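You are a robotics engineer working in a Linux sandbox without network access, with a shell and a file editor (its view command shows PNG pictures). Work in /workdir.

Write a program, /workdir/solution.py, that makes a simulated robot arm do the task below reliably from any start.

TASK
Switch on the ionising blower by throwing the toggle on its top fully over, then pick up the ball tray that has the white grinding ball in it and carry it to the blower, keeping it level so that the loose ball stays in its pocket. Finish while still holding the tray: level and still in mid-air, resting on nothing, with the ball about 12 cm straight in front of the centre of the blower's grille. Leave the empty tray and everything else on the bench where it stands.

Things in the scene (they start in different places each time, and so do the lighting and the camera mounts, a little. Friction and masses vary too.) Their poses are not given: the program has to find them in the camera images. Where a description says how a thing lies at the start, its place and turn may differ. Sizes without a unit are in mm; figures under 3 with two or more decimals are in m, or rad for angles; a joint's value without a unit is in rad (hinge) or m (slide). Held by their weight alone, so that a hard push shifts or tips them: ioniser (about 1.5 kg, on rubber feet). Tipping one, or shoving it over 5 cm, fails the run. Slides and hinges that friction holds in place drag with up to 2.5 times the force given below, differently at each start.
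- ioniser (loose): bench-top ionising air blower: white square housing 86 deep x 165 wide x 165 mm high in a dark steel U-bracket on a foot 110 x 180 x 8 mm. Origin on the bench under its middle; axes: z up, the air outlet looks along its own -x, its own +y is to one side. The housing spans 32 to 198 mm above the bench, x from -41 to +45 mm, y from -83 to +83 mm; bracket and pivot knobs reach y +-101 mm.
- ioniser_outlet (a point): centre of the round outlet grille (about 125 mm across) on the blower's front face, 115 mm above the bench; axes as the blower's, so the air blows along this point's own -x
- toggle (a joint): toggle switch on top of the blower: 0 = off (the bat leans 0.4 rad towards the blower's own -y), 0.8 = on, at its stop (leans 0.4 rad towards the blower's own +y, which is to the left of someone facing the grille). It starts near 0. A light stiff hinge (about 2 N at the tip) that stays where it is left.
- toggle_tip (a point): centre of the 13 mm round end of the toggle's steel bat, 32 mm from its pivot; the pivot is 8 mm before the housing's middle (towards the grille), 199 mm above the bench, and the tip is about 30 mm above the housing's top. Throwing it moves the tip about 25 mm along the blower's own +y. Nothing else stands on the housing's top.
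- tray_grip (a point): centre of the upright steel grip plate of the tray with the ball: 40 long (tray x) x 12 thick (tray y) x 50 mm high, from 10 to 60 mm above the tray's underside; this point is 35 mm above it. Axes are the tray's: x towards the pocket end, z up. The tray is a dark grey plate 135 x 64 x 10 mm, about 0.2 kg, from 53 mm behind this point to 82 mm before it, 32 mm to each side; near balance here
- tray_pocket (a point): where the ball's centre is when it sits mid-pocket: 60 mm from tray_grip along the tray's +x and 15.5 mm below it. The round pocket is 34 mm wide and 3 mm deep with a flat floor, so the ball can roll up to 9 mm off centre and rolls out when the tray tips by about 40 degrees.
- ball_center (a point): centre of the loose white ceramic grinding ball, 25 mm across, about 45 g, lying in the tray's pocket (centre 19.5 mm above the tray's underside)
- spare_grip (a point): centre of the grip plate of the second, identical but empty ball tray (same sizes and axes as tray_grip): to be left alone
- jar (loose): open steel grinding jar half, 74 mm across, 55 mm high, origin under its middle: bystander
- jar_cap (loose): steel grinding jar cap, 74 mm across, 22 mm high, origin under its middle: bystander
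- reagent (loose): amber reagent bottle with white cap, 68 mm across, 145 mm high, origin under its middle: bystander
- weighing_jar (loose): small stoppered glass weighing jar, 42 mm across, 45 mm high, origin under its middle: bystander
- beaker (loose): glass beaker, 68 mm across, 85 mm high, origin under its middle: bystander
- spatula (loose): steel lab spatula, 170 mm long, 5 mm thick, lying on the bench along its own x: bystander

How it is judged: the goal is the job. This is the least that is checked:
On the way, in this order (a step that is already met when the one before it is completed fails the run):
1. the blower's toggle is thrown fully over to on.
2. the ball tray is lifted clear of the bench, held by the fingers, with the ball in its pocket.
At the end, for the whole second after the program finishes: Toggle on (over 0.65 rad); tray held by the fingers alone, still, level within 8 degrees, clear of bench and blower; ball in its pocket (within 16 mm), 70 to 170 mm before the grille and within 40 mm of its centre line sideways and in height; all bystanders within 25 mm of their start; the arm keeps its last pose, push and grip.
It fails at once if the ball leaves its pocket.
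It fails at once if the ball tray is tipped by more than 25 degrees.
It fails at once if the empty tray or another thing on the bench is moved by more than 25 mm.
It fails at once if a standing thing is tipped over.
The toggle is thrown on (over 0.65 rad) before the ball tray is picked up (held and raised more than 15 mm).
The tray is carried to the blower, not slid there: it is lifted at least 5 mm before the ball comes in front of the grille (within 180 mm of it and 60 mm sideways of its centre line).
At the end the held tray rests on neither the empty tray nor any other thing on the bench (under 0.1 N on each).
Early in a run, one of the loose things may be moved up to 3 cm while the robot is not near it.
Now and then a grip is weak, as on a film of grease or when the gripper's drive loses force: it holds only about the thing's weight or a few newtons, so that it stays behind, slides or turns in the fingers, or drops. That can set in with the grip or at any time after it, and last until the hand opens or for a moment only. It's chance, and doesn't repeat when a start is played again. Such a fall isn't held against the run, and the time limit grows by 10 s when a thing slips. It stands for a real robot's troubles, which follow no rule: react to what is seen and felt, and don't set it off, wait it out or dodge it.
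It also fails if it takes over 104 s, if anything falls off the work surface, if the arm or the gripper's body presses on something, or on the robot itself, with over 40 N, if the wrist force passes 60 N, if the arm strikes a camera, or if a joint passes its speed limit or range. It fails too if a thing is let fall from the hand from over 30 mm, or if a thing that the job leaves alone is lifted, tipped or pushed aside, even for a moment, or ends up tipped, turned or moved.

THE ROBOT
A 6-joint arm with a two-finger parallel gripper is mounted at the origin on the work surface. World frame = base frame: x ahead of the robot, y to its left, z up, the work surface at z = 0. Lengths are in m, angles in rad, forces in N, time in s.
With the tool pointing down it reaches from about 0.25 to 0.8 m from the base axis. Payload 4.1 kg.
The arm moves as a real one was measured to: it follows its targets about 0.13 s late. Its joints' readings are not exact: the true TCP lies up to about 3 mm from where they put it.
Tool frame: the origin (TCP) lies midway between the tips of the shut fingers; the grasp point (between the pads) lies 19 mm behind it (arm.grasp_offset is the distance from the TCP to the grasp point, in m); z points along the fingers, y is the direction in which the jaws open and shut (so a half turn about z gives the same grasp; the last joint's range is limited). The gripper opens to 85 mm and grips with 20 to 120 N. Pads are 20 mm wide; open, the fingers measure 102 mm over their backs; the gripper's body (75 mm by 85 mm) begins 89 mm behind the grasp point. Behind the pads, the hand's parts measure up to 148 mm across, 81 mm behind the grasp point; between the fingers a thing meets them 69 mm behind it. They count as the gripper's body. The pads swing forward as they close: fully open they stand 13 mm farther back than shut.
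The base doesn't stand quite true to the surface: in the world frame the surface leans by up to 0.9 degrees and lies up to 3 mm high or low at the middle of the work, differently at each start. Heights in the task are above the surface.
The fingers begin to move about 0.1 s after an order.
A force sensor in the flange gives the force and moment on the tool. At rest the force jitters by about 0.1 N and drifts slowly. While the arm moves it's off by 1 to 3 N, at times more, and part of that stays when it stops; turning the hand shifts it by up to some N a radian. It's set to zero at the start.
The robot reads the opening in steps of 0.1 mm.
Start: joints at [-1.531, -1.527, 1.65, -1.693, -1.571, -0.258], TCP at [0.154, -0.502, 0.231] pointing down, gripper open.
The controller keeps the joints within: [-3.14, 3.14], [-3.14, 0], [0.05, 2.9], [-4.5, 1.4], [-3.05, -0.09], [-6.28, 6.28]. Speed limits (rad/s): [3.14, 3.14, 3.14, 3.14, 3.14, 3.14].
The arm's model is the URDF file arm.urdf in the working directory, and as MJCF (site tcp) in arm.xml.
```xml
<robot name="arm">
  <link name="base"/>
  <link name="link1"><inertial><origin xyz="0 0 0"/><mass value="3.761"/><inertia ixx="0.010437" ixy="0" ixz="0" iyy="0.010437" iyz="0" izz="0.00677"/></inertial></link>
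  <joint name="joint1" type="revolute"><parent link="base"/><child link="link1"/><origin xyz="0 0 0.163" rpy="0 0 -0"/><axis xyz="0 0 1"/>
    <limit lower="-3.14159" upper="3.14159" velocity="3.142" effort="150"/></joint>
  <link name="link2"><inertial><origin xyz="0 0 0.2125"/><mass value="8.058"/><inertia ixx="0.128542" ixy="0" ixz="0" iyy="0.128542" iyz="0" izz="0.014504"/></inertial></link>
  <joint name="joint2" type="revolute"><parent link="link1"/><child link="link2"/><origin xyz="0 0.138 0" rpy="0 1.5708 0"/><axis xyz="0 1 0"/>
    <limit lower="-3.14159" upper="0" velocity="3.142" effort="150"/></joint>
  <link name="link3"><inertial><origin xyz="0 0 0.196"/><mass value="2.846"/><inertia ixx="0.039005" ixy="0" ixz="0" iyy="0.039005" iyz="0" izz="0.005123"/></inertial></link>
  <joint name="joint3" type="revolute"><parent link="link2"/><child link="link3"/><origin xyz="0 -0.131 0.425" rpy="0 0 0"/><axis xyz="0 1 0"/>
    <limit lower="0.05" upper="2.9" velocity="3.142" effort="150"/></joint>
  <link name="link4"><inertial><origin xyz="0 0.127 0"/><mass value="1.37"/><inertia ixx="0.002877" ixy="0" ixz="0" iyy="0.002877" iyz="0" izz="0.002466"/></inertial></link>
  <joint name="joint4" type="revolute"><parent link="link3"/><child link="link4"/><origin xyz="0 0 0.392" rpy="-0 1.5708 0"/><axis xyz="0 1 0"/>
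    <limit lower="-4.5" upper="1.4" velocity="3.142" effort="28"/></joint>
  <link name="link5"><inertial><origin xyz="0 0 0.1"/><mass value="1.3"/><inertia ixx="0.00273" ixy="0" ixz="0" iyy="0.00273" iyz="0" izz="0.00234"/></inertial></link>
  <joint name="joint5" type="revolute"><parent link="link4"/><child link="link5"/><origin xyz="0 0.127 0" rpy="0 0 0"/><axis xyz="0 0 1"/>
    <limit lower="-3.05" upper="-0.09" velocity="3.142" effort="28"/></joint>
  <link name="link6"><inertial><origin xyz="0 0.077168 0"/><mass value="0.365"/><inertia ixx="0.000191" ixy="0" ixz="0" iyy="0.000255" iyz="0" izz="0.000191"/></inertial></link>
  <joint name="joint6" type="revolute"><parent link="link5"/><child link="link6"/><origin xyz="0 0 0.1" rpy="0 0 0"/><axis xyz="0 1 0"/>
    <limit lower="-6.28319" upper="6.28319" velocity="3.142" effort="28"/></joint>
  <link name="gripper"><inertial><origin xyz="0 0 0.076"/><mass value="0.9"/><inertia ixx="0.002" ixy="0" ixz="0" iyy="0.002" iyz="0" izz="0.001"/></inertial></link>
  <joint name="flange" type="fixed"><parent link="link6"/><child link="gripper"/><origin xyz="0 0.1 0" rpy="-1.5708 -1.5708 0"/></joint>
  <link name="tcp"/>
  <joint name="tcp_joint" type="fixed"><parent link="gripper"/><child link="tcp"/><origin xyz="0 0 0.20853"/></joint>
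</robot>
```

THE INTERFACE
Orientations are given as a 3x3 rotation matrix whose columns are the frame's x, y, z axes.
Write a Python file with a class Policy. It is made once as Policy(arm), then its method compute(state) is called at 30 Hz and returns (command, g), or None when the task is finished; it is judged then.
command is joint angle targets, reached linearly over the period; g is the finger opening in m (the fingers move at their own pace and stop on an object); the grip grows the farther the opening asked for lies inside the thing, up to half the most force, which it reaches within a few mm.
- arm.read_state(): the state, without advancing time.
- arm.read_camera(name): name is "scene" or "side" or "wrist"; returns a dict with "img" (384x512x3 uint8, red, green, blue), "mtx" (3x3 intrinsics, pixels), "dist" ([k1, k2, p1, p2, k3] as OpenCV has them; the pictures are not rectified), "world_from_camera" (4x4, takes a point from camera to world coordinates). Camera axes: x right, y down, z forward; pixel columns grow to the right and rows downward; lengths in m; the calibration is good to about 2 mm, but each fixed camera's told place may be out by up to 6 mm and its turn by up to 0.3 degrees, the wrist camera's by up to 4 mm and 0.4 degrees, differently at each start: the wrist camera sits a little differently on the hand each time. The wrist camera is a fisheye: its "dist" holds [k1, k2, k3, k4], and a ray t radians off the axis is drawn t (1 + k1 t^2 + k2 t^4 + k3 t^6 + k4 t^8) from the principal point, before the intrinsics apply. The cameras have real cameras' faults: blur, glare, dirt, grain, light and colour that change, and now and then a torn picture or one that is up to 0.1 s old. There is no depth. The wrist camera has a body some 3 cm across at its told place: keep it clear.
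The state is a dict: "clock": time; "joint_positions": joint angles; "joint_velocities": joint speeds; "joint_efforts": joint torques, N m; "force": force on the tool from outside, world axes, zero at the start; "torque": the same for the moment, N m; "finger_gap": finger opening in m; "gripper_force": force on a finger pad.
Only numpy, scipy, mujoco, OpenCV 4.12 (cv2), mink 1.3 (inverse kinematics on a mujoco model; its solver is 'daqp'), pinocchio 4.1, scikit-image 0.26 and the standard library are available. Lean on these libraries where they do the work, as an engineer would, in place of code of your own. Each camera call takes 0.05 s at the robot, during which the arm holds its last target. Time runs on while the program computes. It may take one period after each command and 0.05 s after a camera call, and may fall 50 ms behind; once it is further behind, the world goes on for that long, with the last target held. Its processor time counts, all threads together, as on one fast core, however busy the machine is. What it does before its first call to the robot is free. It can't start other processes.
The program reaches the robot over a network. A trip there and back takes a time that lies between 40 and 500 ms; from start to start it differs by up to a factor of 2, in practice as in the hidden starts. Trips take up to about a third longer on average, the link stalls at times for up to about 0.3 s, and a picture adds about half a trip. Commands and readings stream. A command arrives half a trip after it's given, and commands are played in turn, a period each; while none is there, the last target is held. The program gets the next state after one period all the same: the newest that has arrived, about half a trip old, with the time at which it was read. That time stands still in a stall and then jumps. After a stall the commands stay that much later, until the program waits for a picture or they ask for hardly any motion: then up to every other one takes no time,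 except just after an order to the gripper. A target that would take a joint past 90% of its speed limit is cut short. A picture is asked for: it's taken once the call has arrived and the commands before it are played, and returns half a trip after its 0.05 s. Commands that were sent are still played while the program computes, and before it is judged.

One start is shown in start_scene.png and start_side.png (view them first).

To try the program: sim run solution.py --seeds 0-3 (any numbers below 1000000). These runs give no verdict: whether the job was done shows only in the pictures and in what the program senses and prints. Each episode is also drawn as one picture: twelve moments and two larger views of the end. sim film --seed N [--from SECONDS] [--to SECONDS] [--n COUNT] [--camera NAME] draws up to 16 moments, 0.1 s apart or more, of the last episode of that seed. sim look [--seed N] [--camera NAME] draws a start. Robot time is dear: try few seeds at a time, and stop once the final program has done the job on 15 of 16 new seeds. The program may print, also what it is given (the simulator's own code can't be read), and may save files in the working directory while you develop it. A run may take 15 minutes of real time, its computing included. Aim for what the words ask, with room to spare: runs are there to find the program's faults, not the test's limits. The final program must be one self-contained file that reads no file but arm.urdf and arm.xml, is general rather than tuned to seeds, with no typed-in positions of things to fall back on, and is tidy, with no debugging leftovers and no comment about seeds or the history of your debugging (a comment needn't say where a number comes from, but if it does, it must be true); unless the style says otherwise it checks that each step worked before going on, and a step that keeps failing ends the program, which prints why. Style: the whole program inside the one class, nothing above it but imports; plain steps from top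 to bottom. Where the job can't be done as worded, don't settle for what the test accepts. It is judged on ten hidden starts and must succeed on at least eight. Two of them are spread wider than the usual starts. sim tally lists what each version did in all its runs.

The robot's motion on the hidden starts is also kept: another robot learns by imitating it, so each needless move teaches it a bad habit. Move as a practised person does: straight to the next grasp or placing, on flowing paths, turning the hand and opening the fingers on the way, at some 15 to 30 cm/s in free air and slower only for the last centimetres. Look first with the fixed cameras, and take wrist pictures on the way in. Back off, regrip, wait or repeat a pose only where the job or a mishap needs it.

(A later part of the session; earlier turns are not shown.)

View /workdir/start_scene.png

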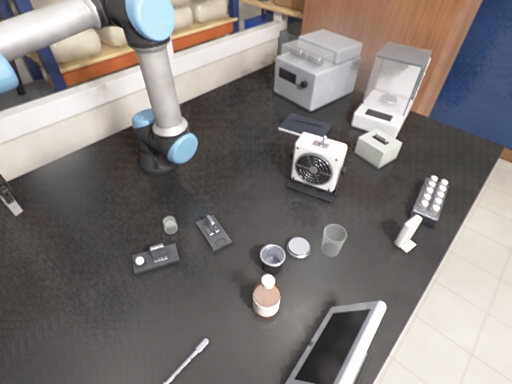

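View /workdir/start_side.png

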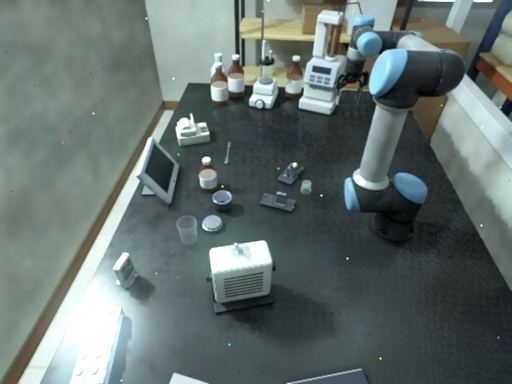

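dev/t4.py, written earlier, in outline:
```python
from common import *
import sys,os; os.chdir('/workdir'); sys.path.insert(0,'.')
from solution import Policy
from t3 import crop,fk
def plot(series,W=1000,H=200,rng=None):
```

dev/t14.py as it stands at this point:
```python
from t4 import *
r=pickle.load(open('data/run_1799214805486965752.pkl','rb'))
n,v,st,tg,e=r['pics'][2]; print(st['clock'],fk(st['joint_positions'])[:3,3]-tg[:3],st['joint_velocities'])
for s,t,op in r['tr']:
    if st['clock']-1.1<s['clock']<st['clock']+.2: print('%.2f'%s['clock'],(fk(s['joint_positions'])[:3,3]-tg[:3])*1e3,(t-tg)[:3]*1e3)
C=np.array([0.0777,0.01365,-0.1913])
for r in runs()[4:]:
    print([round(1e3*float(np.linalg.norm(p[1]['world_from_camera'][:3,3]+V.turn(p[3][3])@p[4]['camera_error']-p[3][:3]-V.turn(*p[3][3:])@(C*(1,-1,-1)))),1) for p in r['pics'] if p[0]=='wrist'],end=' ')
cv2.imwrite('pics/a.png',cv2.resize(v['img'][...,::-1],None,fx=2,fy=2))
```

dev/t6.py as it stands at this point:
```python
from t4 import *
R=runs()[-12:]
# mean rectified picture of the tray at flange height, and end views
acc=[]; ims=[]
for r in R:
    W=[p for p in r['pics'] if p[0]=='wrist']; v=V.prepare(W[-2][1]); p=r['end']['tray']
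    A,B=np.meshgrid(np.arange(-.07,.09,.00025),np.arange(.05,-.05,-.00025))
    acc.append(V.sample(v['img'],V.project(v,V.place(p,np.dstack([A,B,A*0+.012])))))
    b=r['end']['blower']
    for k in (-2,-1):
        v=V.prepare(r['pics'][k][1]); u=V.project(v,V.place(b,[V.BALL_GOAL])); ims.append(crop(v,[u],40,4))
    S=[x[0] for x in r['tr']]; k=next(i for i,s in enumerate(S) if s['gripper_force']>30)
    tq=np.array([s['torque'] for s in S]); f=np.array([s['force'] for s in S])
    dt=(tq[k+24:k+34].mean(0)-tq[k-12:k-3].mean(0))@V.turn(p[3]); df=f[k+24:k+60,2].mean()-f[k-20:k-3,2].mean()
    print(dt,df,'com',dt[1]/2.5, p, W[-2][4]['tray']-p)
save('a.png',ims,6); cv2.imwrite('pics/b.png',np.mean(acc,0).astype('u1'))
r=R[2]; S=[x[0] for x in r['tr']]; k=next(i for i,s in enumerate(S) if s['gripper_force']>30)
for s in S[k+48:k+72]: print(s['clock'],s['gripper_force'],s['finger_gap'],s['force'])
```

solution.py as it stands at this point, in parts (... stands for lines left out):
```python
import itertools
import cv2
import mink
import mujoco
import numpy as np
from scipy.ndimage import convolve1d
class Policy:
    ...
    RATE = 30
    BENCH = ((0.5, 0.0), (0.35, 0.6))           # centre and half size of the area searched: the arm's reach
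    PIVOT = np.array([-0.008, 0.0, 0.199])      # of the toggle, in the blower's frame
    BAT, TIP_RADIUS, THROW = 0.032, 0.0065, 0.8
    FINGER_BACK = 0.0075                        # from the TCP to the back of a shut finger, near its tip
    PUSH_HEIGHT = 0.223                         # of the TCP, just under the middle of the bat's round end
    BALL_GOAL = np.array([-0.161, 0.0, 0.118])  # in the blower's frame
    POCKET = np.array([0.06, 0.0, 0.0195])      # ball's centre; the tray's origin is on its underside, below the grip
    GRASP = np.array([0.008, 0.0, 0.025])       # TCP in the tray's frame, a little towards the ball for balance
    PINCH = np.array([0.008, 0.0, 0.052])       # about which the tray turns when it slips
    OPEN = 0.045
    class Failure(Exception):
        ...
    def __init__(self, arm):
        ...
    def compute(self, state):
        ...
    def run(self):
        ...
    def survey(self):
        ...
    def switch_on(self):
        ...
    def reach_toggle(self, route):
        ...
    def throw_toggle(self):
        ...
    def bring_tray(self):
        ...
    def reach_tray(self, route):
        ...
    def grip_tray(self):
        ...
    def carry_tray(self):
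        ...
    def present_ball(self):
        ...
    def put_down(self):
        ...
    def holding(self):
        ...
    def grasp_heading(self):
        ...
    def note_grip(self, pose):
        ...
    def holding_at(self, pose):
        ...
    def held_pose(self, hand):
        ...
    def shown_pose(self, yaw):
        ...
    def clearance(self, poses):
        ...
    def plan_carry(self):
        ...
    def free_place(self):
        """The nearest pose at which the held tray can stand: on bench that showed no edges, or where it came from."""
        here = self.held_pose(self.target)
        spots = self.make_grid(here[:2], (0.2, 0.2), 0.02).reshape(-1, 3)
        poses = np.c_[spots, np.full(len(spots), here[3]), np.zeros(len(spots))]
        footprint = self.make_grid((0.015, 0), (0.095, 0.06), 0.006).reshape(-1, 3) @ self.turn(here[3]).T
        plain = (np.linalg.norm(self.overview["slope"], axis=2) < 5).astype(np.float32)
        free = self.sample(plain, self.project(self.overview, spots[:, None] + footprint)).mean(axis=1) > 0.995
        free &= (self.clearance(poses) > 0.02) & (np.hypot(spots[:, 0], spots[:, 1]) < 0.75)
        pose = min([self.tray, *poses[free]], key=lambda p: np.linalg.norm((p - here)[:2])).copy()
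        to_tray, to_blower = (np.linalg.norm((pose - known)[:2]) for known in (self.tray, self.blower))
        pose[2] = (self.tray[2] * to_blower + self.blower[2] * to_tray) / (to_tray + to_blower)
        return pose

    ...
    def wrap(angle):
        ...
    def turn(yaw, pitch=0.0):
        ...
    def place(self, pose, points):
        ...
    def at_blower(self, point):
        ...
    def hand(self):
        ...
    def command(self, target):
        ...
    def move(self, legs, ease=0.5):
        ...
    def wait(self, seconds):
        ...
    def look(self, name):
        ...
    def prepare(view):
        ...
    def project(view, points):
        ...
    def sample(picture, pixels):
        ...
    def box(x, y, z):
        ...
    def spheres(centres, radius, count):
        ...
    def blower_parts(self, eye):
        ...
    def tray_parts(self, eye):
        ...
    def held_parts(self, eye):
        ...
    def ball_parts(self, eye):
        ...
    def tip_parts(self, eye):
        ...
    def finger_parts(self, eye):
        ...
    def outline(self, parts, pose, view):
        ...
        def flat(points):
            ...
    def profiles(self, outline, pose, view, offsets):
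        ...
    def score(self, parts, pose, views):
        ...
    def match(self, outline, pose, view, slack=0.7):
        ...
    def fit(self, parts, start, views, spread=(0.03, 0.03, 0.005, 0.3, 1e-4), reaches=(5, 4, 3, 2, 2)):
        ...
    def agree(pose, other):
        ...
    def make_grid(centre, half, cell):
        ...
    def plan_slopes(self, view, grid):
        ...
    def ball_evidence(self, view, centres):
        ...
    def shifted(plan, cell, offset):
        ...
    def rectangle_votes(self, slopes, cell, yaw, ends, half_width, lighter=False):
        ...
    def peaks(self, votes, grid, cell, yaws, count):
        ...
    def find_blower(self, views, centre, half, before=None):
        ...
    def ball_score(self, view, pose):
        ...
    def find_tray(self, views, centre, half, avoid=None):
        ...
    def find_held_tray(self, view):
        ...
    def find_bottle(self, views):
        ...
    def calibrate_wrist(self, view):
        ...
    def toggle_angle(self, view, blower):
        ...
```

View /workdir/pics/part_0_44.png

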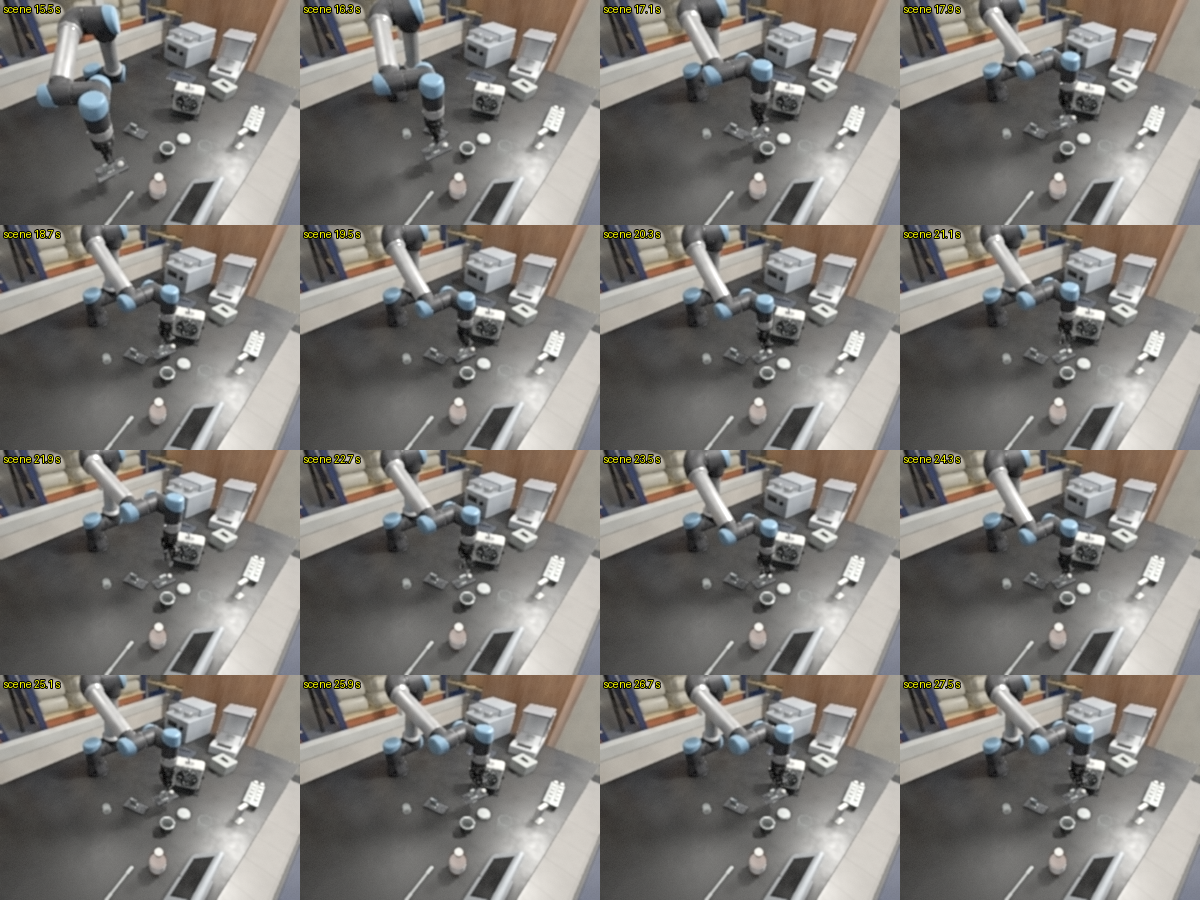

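```bash
cd /workdir/dev; cat > t19.py <<'E'
from t4 import *
from scipy.spatial import cKDTree
body=V.make_grid((.0135,0),(.067,.0325),.004).reshape(-1,3); out={}
for d in load():
    vs=[V.prepare(d[c+'0']) for c in('scene','side')]; p=V.find_tray(vs,*V.BENCH)[0]; v=vs[0]
    tree=cKDTree(V.place(p,body)[:,:2])
    for th,fr,m in ((5,.995,.028),(4,.995,.035),(4,.99,.035),(3.5,.99,.035),(3.5,.98,.035)):
      plain=(np.linalg.norm(v['slope'],axis=2)<th).astype('f4'); g=9; n=[]
      for yaw in (0,.8,1.6,2.4):
        spots=V.make_grid(p[:2],(.2,.2),.02).reshape(-1,3); fp=V.make_grid((.015,0),(.067+m,.032+m),.006).reshape(-1,3)@V.turn(yaw).T
        free=V.sample(plain,V.project(v,spots[:,None]+fp)).mean(1)>fr; n.append(free.mean())
        if free.any(): g=min(g,tree.query((spots[free][:,None]+body@V.turn(yaw).T)[...,:2].reshape(-1,2))[0].min())
      out.setdefault((th,fr,m),[]).append((g,np.mean(n)))
for k,a in out.items():
    a=np.array(a); print(k,(np.sort(a[:,0])[:10]*1e3).round(),np.percentile(a[:,1],[5,25,50]))
E
OMP_NUM_THREADS=1 python t19.py
```

```text
(5, 0.995, 0.028) [0. 0. 0. 0. 0. 0. 0. 0. 1. 1.] [0.1369 0.1639 0.2247]
(4, 0.995, 0.035) [ 1.  6.  6.  8. 11. 12. 14. 16. 16. 17.] [0.0864 0.136  0.1673]
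(4, 0.99, 0.035) [0. 0. 0. 1. 1. 5. 6. 7. 7. 8.] [0.1161 0.153  0.1942]
(3.5, 0.99, 0.035) [ 1.  1.  5.  6.  7.  8.  8. 10. 11. 12.] [0.1074 0.1436 0.1783]
(3.5, 0.98, 0.035) [0. 0. 0. 0. 0. 0. 1. 1. 1. 2.] [0.1312 0.1738 0.2275]
```

```bash
cd /workdir/dev; sed -i 's/for th,fr,m in .*/for th,fr,m in ((4,.9999,.035),(3.5,.9999,.035),(3.5,.997,.035),(3.5,.995,.04),(3,.995,.035),(3,.997,.04),(3.5,.997,.045)):/' t19.py; OMP_NUM_THREADS=1 python t19.py
```

```text
(4, 0.9999, 0.035) [17. 18. 18. 19. 25. 27. 27. 27. 28. 28.] [0.0689 0.1045 0.1265]
(3.5, 0.9999, 0.035) [20. 22. 27. 27. 27. 27. 28. 28. 30. 30.] [0.0405 0.081  0.114 ]
(3.5, 0.997, 0.035) [ 8. 12. 17. 18. 18. 20. 20. 21. 23. 24.] [0.0808 0.1162 0.1396]
(3.5, 0.995, 0.04) [18. 19. 21. 21. 23. 23. 25. 26. 27. 28.] [0.0724 0.1059 0.1281]
(3, 0.995, 0.035) [ 8. 18. 20. 21. 22. 22. 23. 26. 26. 26.] [0.0569 0.1082 0.139 ]
(3, 0.997, 0.04) [22. 28. 33. 33. 36. 36. 36. 36. 36. 36.] [0.0283 0.0737 0.1058]
(3.5, 0.997, 0.045) [20. 22. 26. 28. 30. 31. 31. 32. 33. 33.] [0.0534 0.0787 0.1058]
```

```bash
cd /workdir; python - <<'E'
s=open('solution.py').read()
s=s.replace("(0.015, 0), (0.095, 0.06), 0.006","(0.015, 0), (0.102, 0.067), 0.006").replace("axis=2) < 5).astype","axis=2) < 3.5).astype").replace(".mean(axis=1) > 0.995",".min(axis=1) > 0.9")
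open('solution.py','w').write(s)
E
sim run solution.py --seeds 1000-1007; sim run solution.py --seeds 1008-1015
```

```text
seed 1000: ran (20.47 s, 0.56 s of it while the program computed)
  peaks (forces smoothed over 0.04 s; joint_speed as a share of its limit): {'wrist_N': 3.8, 'joint_speed': 0.33}
  printed:
    Done: pocket 1 mm from its goal, tray 0.2 degrees off level.
seed 1001: ran (20.65 s, 0.53 s of it while the program computed)
  peaks (forces smoothed over 0.04 s; joint_speed as a share of its limit): {'wrist_N': 9.14, 'joint_speed': 0.29}
  printed:
    The wrist picture is poor: going by the pads, which have felt no slip.
    Done: pocket 0 mm from its goal, tray 0.0 degrees off level.
seed 1002: ran (26.62 s, 0.54 s of it while the program computed)
  peaks (forces smoothed over 0.04 s; joint_speed as a share of its limit): {'wrist_N': 7.95, 'joint_speed': 0.32}
  printed:
    The grip did not hold: taking the tray afresh.
    Done: pocket 0 mm from its goal, tray 0.1 degrees off level.
seed 1003: ran (17.76 s, 0.59 s of it while the program computed)
  peaks (forces smoothed over 0.04 s; joint_speed as a share of its limit): {'wrist_N': 6.05, 'joint_speed': 0.47}
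  printed:
    Done: pocket 3 mm from its goal, tray 0.8 degrees off level.
seed 1004: ran (17.63 s, 0.48 s of it while the program computed)
  peaks (forces smoothed over 0.04 s; joint_speed as a share of its limit): {'wrist_N': 6.0, 'joint_speed': 0.53}
  printed:
    Done: pocket 1 mm from its goal, tray 0.5 degrees off level.
seed 1005: ran (18.64 s, 0.53 s of it while the program computed)
  peaks (forces smoothed over 0.04 s; joint_speed as a share of its limit): {'wrist_N': 5.83, 'joint_speed': 0.39}
  printed:
    Done: pocket 0 mm from its goal, tray 0.2 degrees off level.
seed 1006: ran (21.05 s, 0.49 s of it while the program computed)
  peaks (forces smoothed over 0.04 s; joint_speed as a share of its limit): {'wrist_N': 6.01, 'joint_speed': 0.34}
  printed:
    Done: pocket 5 mm from its goal, tray 1.0 degrees off level.
seed 1007: ran (19.07 s, 0.49 s of it while the program computed)
  peaks (forces smoothed over 0.04 s; joint_speed as a share of its limit): {'wrist_N': 4.54, 'joint_speed': 0.36}
  printed:
    Done: pocket 1 mm from its goal, tray 0.7 degrees off level.
seed 1000 drawn, picture: /workdir/pics/film_114_1000.png
seed 1001 drawn, picture: /workdir/pics/film_114_1001.png
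seed 1002 drawn, picture: /workdir/pics/film_114_1002.png
seed 1003 drawn, picture: /workdir/pics/film_114_1003.png
seed 1004 drawn, picture: /workdir/pics/film_114_1004.png
seed 1005 drawn, picture: /workdir/pics/film_114_1005.png
seed 1006 drawn, picture: /workdir/pics/film_114_1006.png
seed 1007 drawn, picture: /workdir/pics/film_114_1007.png
8 run
seed 1008: ran (19.8 s, 0.6 s of it while the program computed)
  peaks (forces smoothed over 0.04 s; joint_speed as a share of its limit): {'wrist_N': 5.93, 'joint_speed': 0.35}
  printed:
    Done: pocket 1 mm from its goal, tray 0.6 degrees off level.
seed 1009: ran (19.73 s, 0.54 s of it while the program computed)
  peaks (forces smoothed over 0.04 s; joint_speed as a share of its limit): {'wrist_N': 6.14, 'joint_speed': 0.33}
  printed:
    Done: pocket 2 mm from its goal, tray 0.8 degrees off level.
seed 1010: ran (19.84 s, 0.61 s of it while the program computed)
  peaks (forces smoothed over 0.04 s; joint_speed as a share of its limit): {'wrist_N': 6.91, 'joint_speed': 0.35}
  printed:
    Done: pocket 1 mm from its goal, tray 0.6 degrees off level.
seed 1011: ran (19.18 s, 0.58 s of it while the program computed)
  peaks (forces smoothed over 0.04 s; joint_speed as a share of its limit): {'wrist_N': 5.15, 'joint_speed': 0.46}
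  printed:
    Done: pocket 1 mm from its goal, tray 1.3 degrees off level.
seed 1012: ran (19.96 s, 0.57 s of it while the program computed)
  peaks (forces smoothed over 0.04 s; joint_speed as a share of its limit): {'wrist_N': 5.68, 'joint_speed': 0.33}
  printed:
    Done: pocket 1 mm from its goal, tray 0.2 degrees off level.
seed 1013: ran (20.08 s, 0.68 s of it while the program computed)
  peaks (forces smoothed over 0.04 s; joint_speed as a share of its limit): {'wrist_N': 5.08, 'joint_speed': 0.3}
  printed:
    Done: pocket 2 mm from its goal, tray 0.1 degrees off level.
seed 1014: ran (18.38 s, 0.57 s of it while the program computed)
  peaks (forces smoothed over 0.04 s; joint_speed as a share of its limit): {'wrist_N': 5.28, 'joint_speed': 0.42}
  printed:
    Done: pocket 2 mm from its goal, tray 0.0 degrees off level.
seed 1015: ran (20.36 s, 0.62 s of it while the program computed)
  peaks (forces smoothed over 0.04 s; joint_speed as a share of its limit): {'wrist_N': 6.32, 'joint_speed': 0.35}
  printed:
    Done: pocket 0 mm from its goal, tray 1.0 degrees off level.
seed 1008 drawn, picture: /workdir/pics/film_122_1008.png
seed 1009 drawn, picture: /workdir/pics/film_122_1009.png
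seed 1010 drawn, picture: /workdir/pics/film_122_1010.png
seed 1011 drawn, picture: /workdir/pics/film_122_1011.png
seed 1012 drawn, picture: /workdir/pics/film_122_1012.png
seed 1013 drawn, picture: /workdir/pics/film_122_1013.png
seed 1014 drawn, picture: /workdir/pics/film_122_1014.png
seed 1015 drawn, picture: /workdir/pics/film_122_1015.png
8 run
```

```bash
cd /workdir; python - <<'E'
import cv2,glob,numpy as np
F=sorted(glob.glob('pics/film_*_10??.png'),key=lambda f:f[-8:]); I=[cv2.imread(f) for f in F]
def lab(im,f): im=im.copy(); cv2.putText(im,f[-8:-4],(5,im.shape[0]-8),0,.7,(0,255,255),2); return im
def sheet(ims,c): return np.vstack([np.hstack(ims[i:i+c]) for i in range(0,len(ims),c)])
g=lambda im:(255*(im/255.)**.7).astype('u1')
cv2.imwrite('pics/a.png',sheet([lab(cv2.resize(g(im[825:1085,770:1030]),(480,480),interpolation=cv2.INTER_CUBIC),f) for im,f in zip(I,F)],4))
cv2.imwrite('pics/b.png',sheet([lab(cv2.resize(np.hstack([im[60:225,70:240],im[510:675,970:1140]]),None,fx=1.45,fy=1.45,interpolation=cv2.INTER_CUBIC),f) for im,f in zip(I,F)],4))
E
sim tally solution.py
```

View /workdir/pics/a.png

View /workdir/pics/b.png

View /workdir/pics/film_114_1001.png

```text
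versions 1-3: 60 runs
version 4, dev/logged.py: 4 runs, on seeds 0-3; peak wrist force 9 N, highest fall 0 mm, largest shift of a thing to be left alone 0 mm
version 5, dev/logged.py: 12 runs, on seeds 4-15; peak wrist force 7 N, highest fall 0 mm, largest shift of a thing to be left alone 0 mm
version 6, dev/logged.py: 12 runs, on seeds 16-27; peak wrist force 8 N, highest fall 1 mm, largest shift of a thing to be left alone 0 mm
version 7, dev/injected.py: 2 runs, on seeds 28-29; peak wrist force 6 N, highest fall 2 mm, largest shift of a thing to be left alone 0 mm
version 8, dev/injected.py: 2 runs, on seeds 30-31; peak wrist force 5 N, highest fall 2 mm, largest shift of a thing to be left alone 0 mm
version 9, dev/injected.py: 1 runs, on seeds 32; peak wrist force 6 N, highest fall 0 mm, largest shift of a thing to be left alone 0 mm
version 10, dev/injected.py: 1 runs, on seeds 33; peak wrist force 6 N, highest fall 0 mm, largest shift of a thing to be left alone 0 mm
version 11, dev/injected.py: 1 runs, on seeds 34; peak wrist force 7 N, highest fall 0 mm, largest shift of a thing to be left alone 0 mm
version 12, dev/injected.py: 2 runs, on seeds 35-36; peak wrist force 7 N, highest fall 0 mm, largest shift of a thing to be left alone 170 mm
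version 13, dev/injected.py: 1 runs, on seeds 36; peak wrist force 7 N, highest fall 0 mm, largest shift of a thing to be left alone 0 mm
version 14, dev/logged.py: 8 runs, on seeds 40-47; peak wrist force 7 N, highest fall 2 mm, largest shift of a thing to be left alone 0 mm
version 15, solution.py as it stands: 16 runs, on seeds 1000-1015; peak wrist force 9 N, highest fall 1 mm, largest shift of a thing to be left alone 0 mm
```

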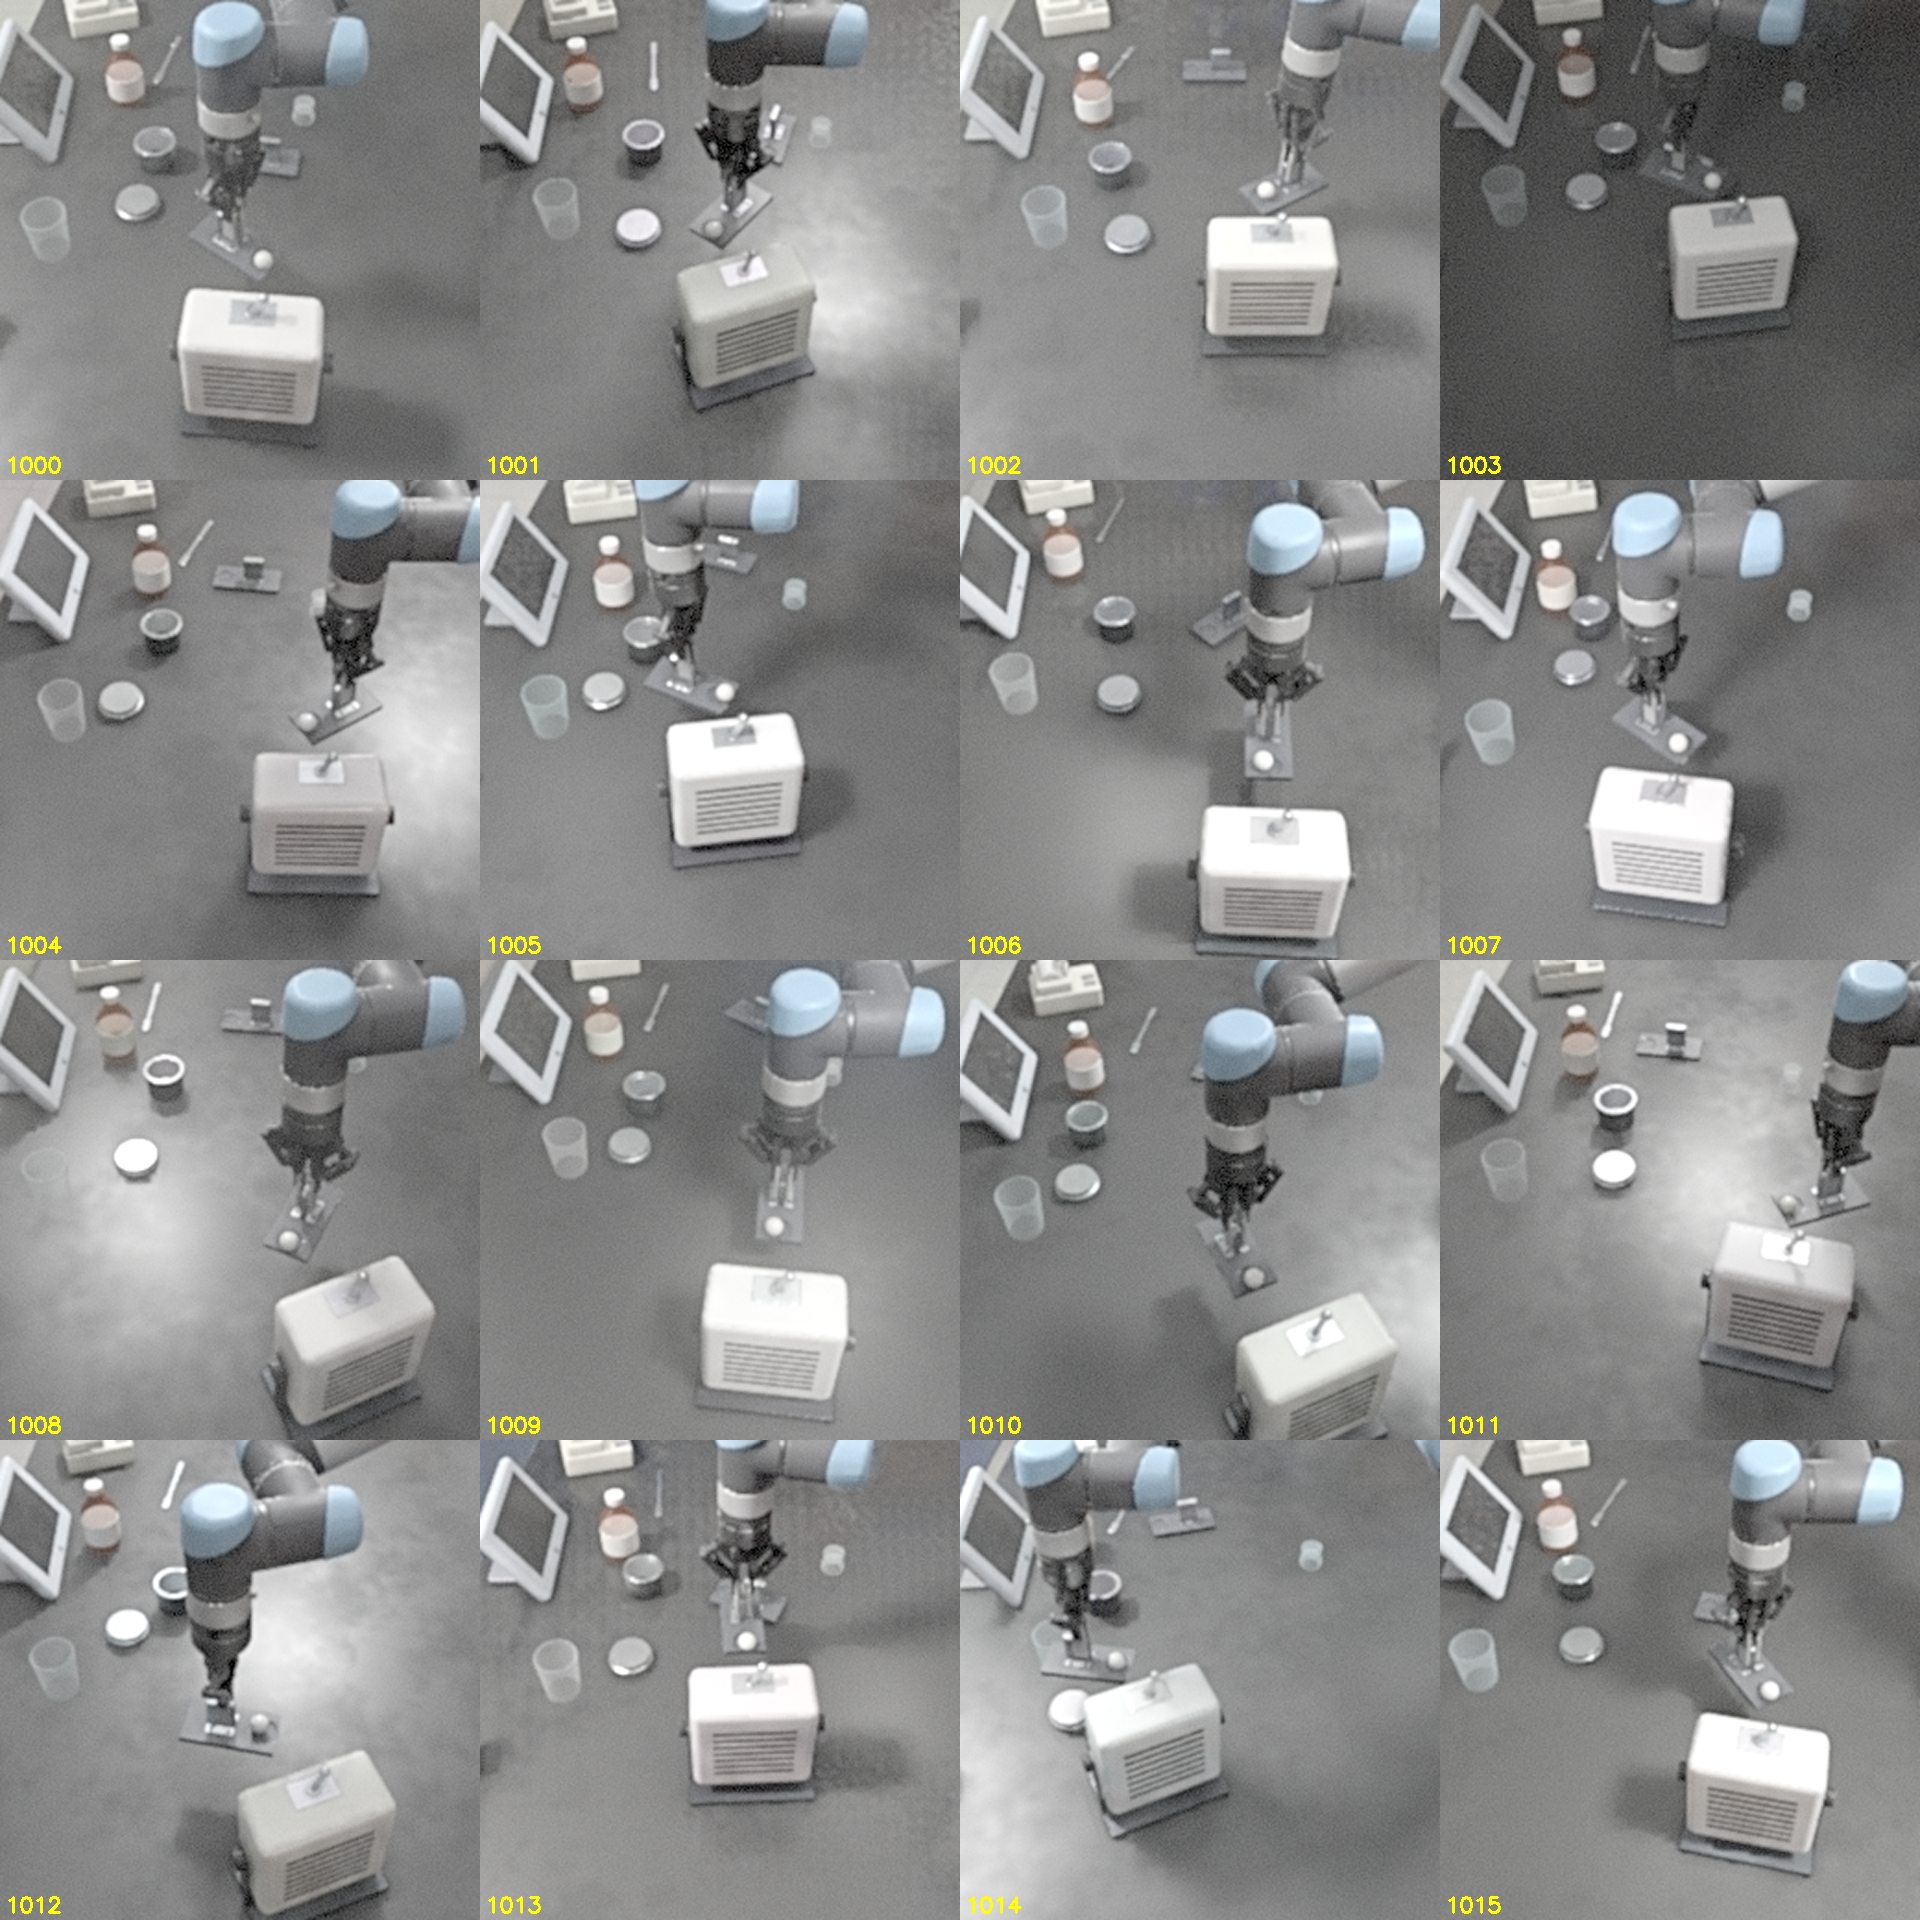

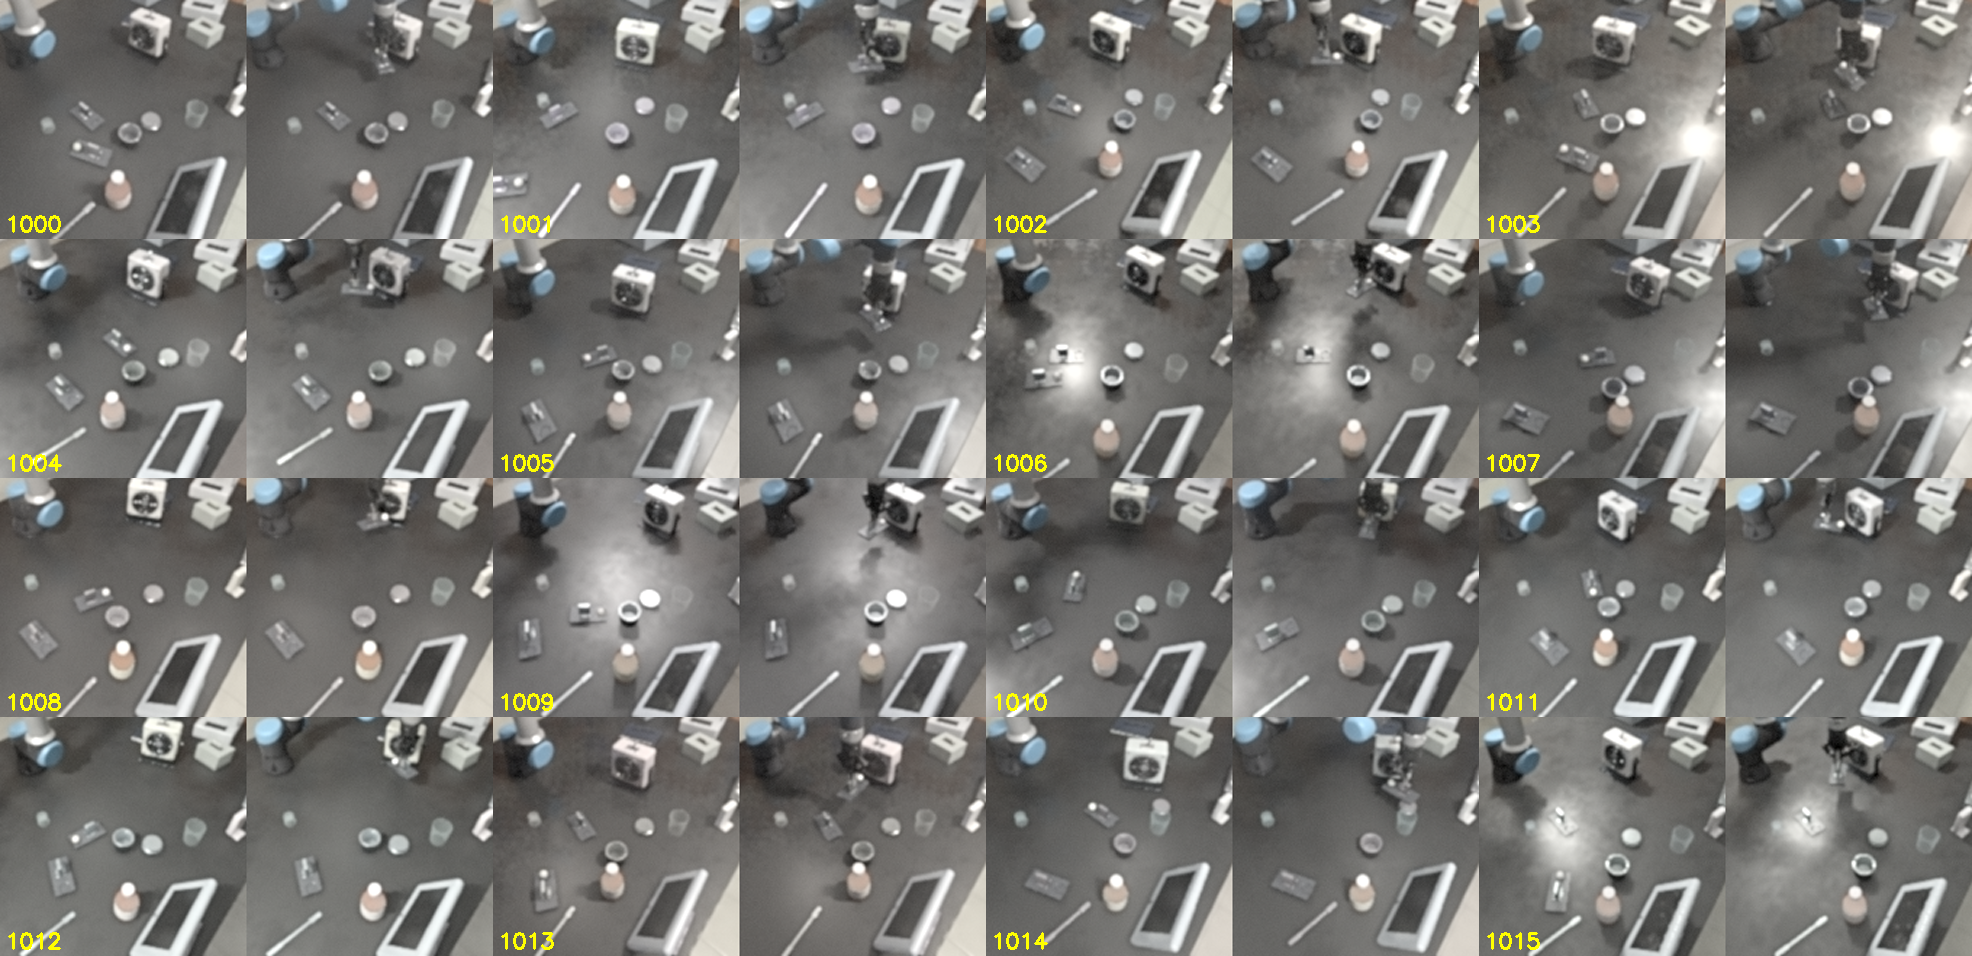

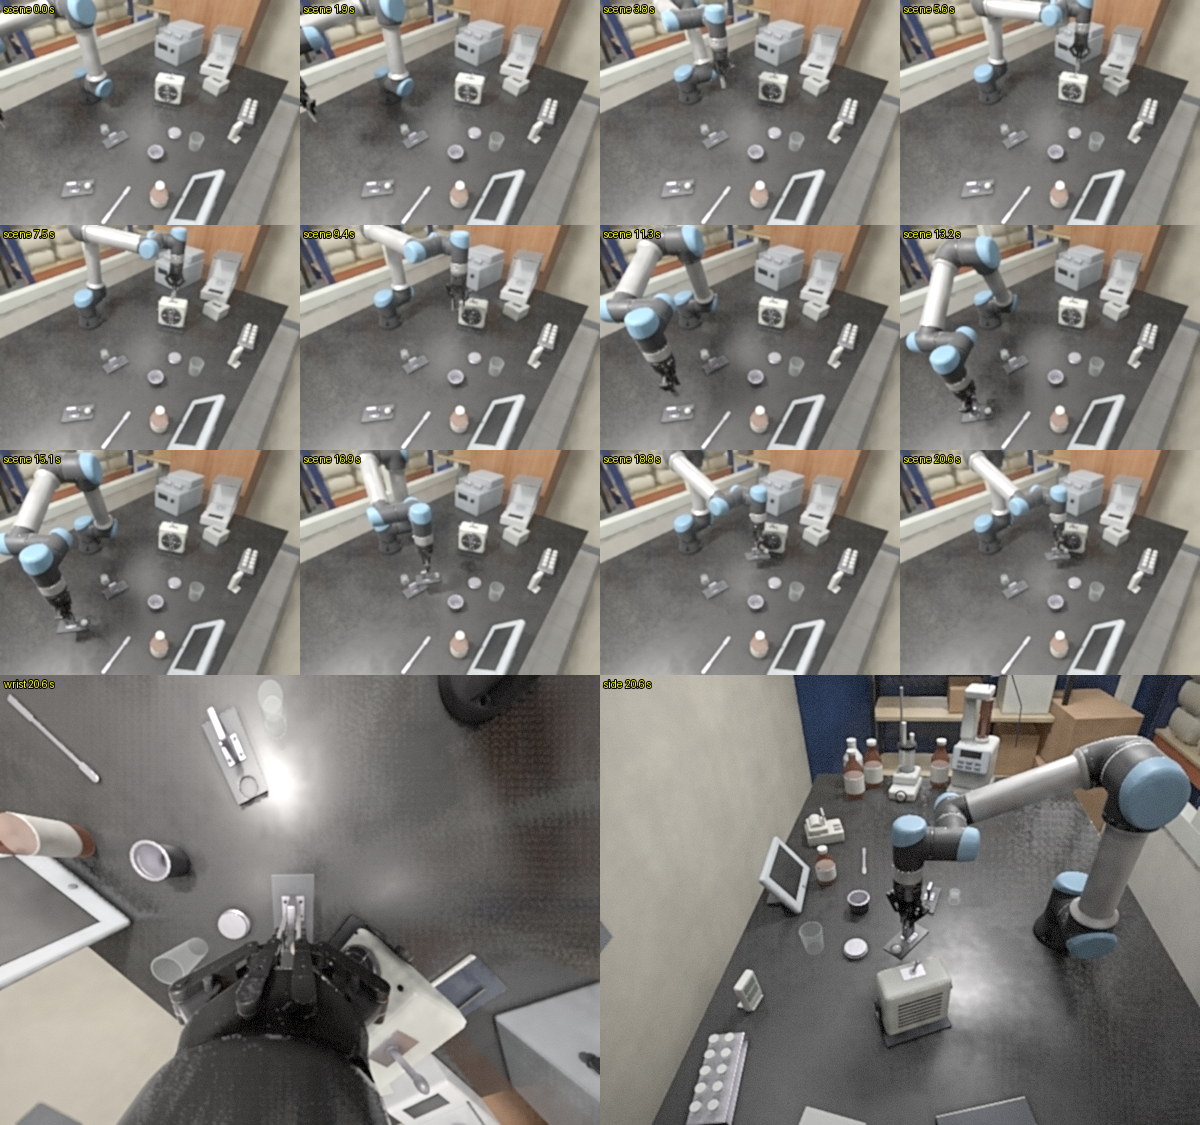

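```bash
cd /workdir; grep -n "print\|seed\|open(\|dbg\|pickle" solution.py; grep -n "^[a-z]" solution.py; rm -rf __pycache__; sim tally solution.py | tail -1
```

```text
47:            print("Stopped:", failure)
77:            print("The toggle is not surely over: trying again.")
130:            print("The grip did not hold: taking the tray afresh.")
209:                print("The wrist picture is poor: going by the pads, which have felt no slip.")
222:                print(f"Done: pocket {1000 * miss:.0f} mm from its goal, tray {np.degrees(abs(pose[4])):.1f} degrees off level.")
311:        footprint = self.make_grid((0.015, 0), (0.102, 0.067), 0.006).reshape(-1, 3) @ self.turn(here[3]).T
313:        free = self.sample(plain, self.project(self.overview, spots[:, None] + footprint)).min(axis=1) > 0.9
1:import itertools
3:import cv2
4:import mink
5:import mujoco
6:import numpy as np
7:from scipy.ndimage import convolve1d
10:class Policy:
version 15, solution.py as it stands: 16 runs, on seeds 1000-1015; peak wrist force 9 N, highest fall 1 mm, largest shift of a thing to be left alone 0 mm
```

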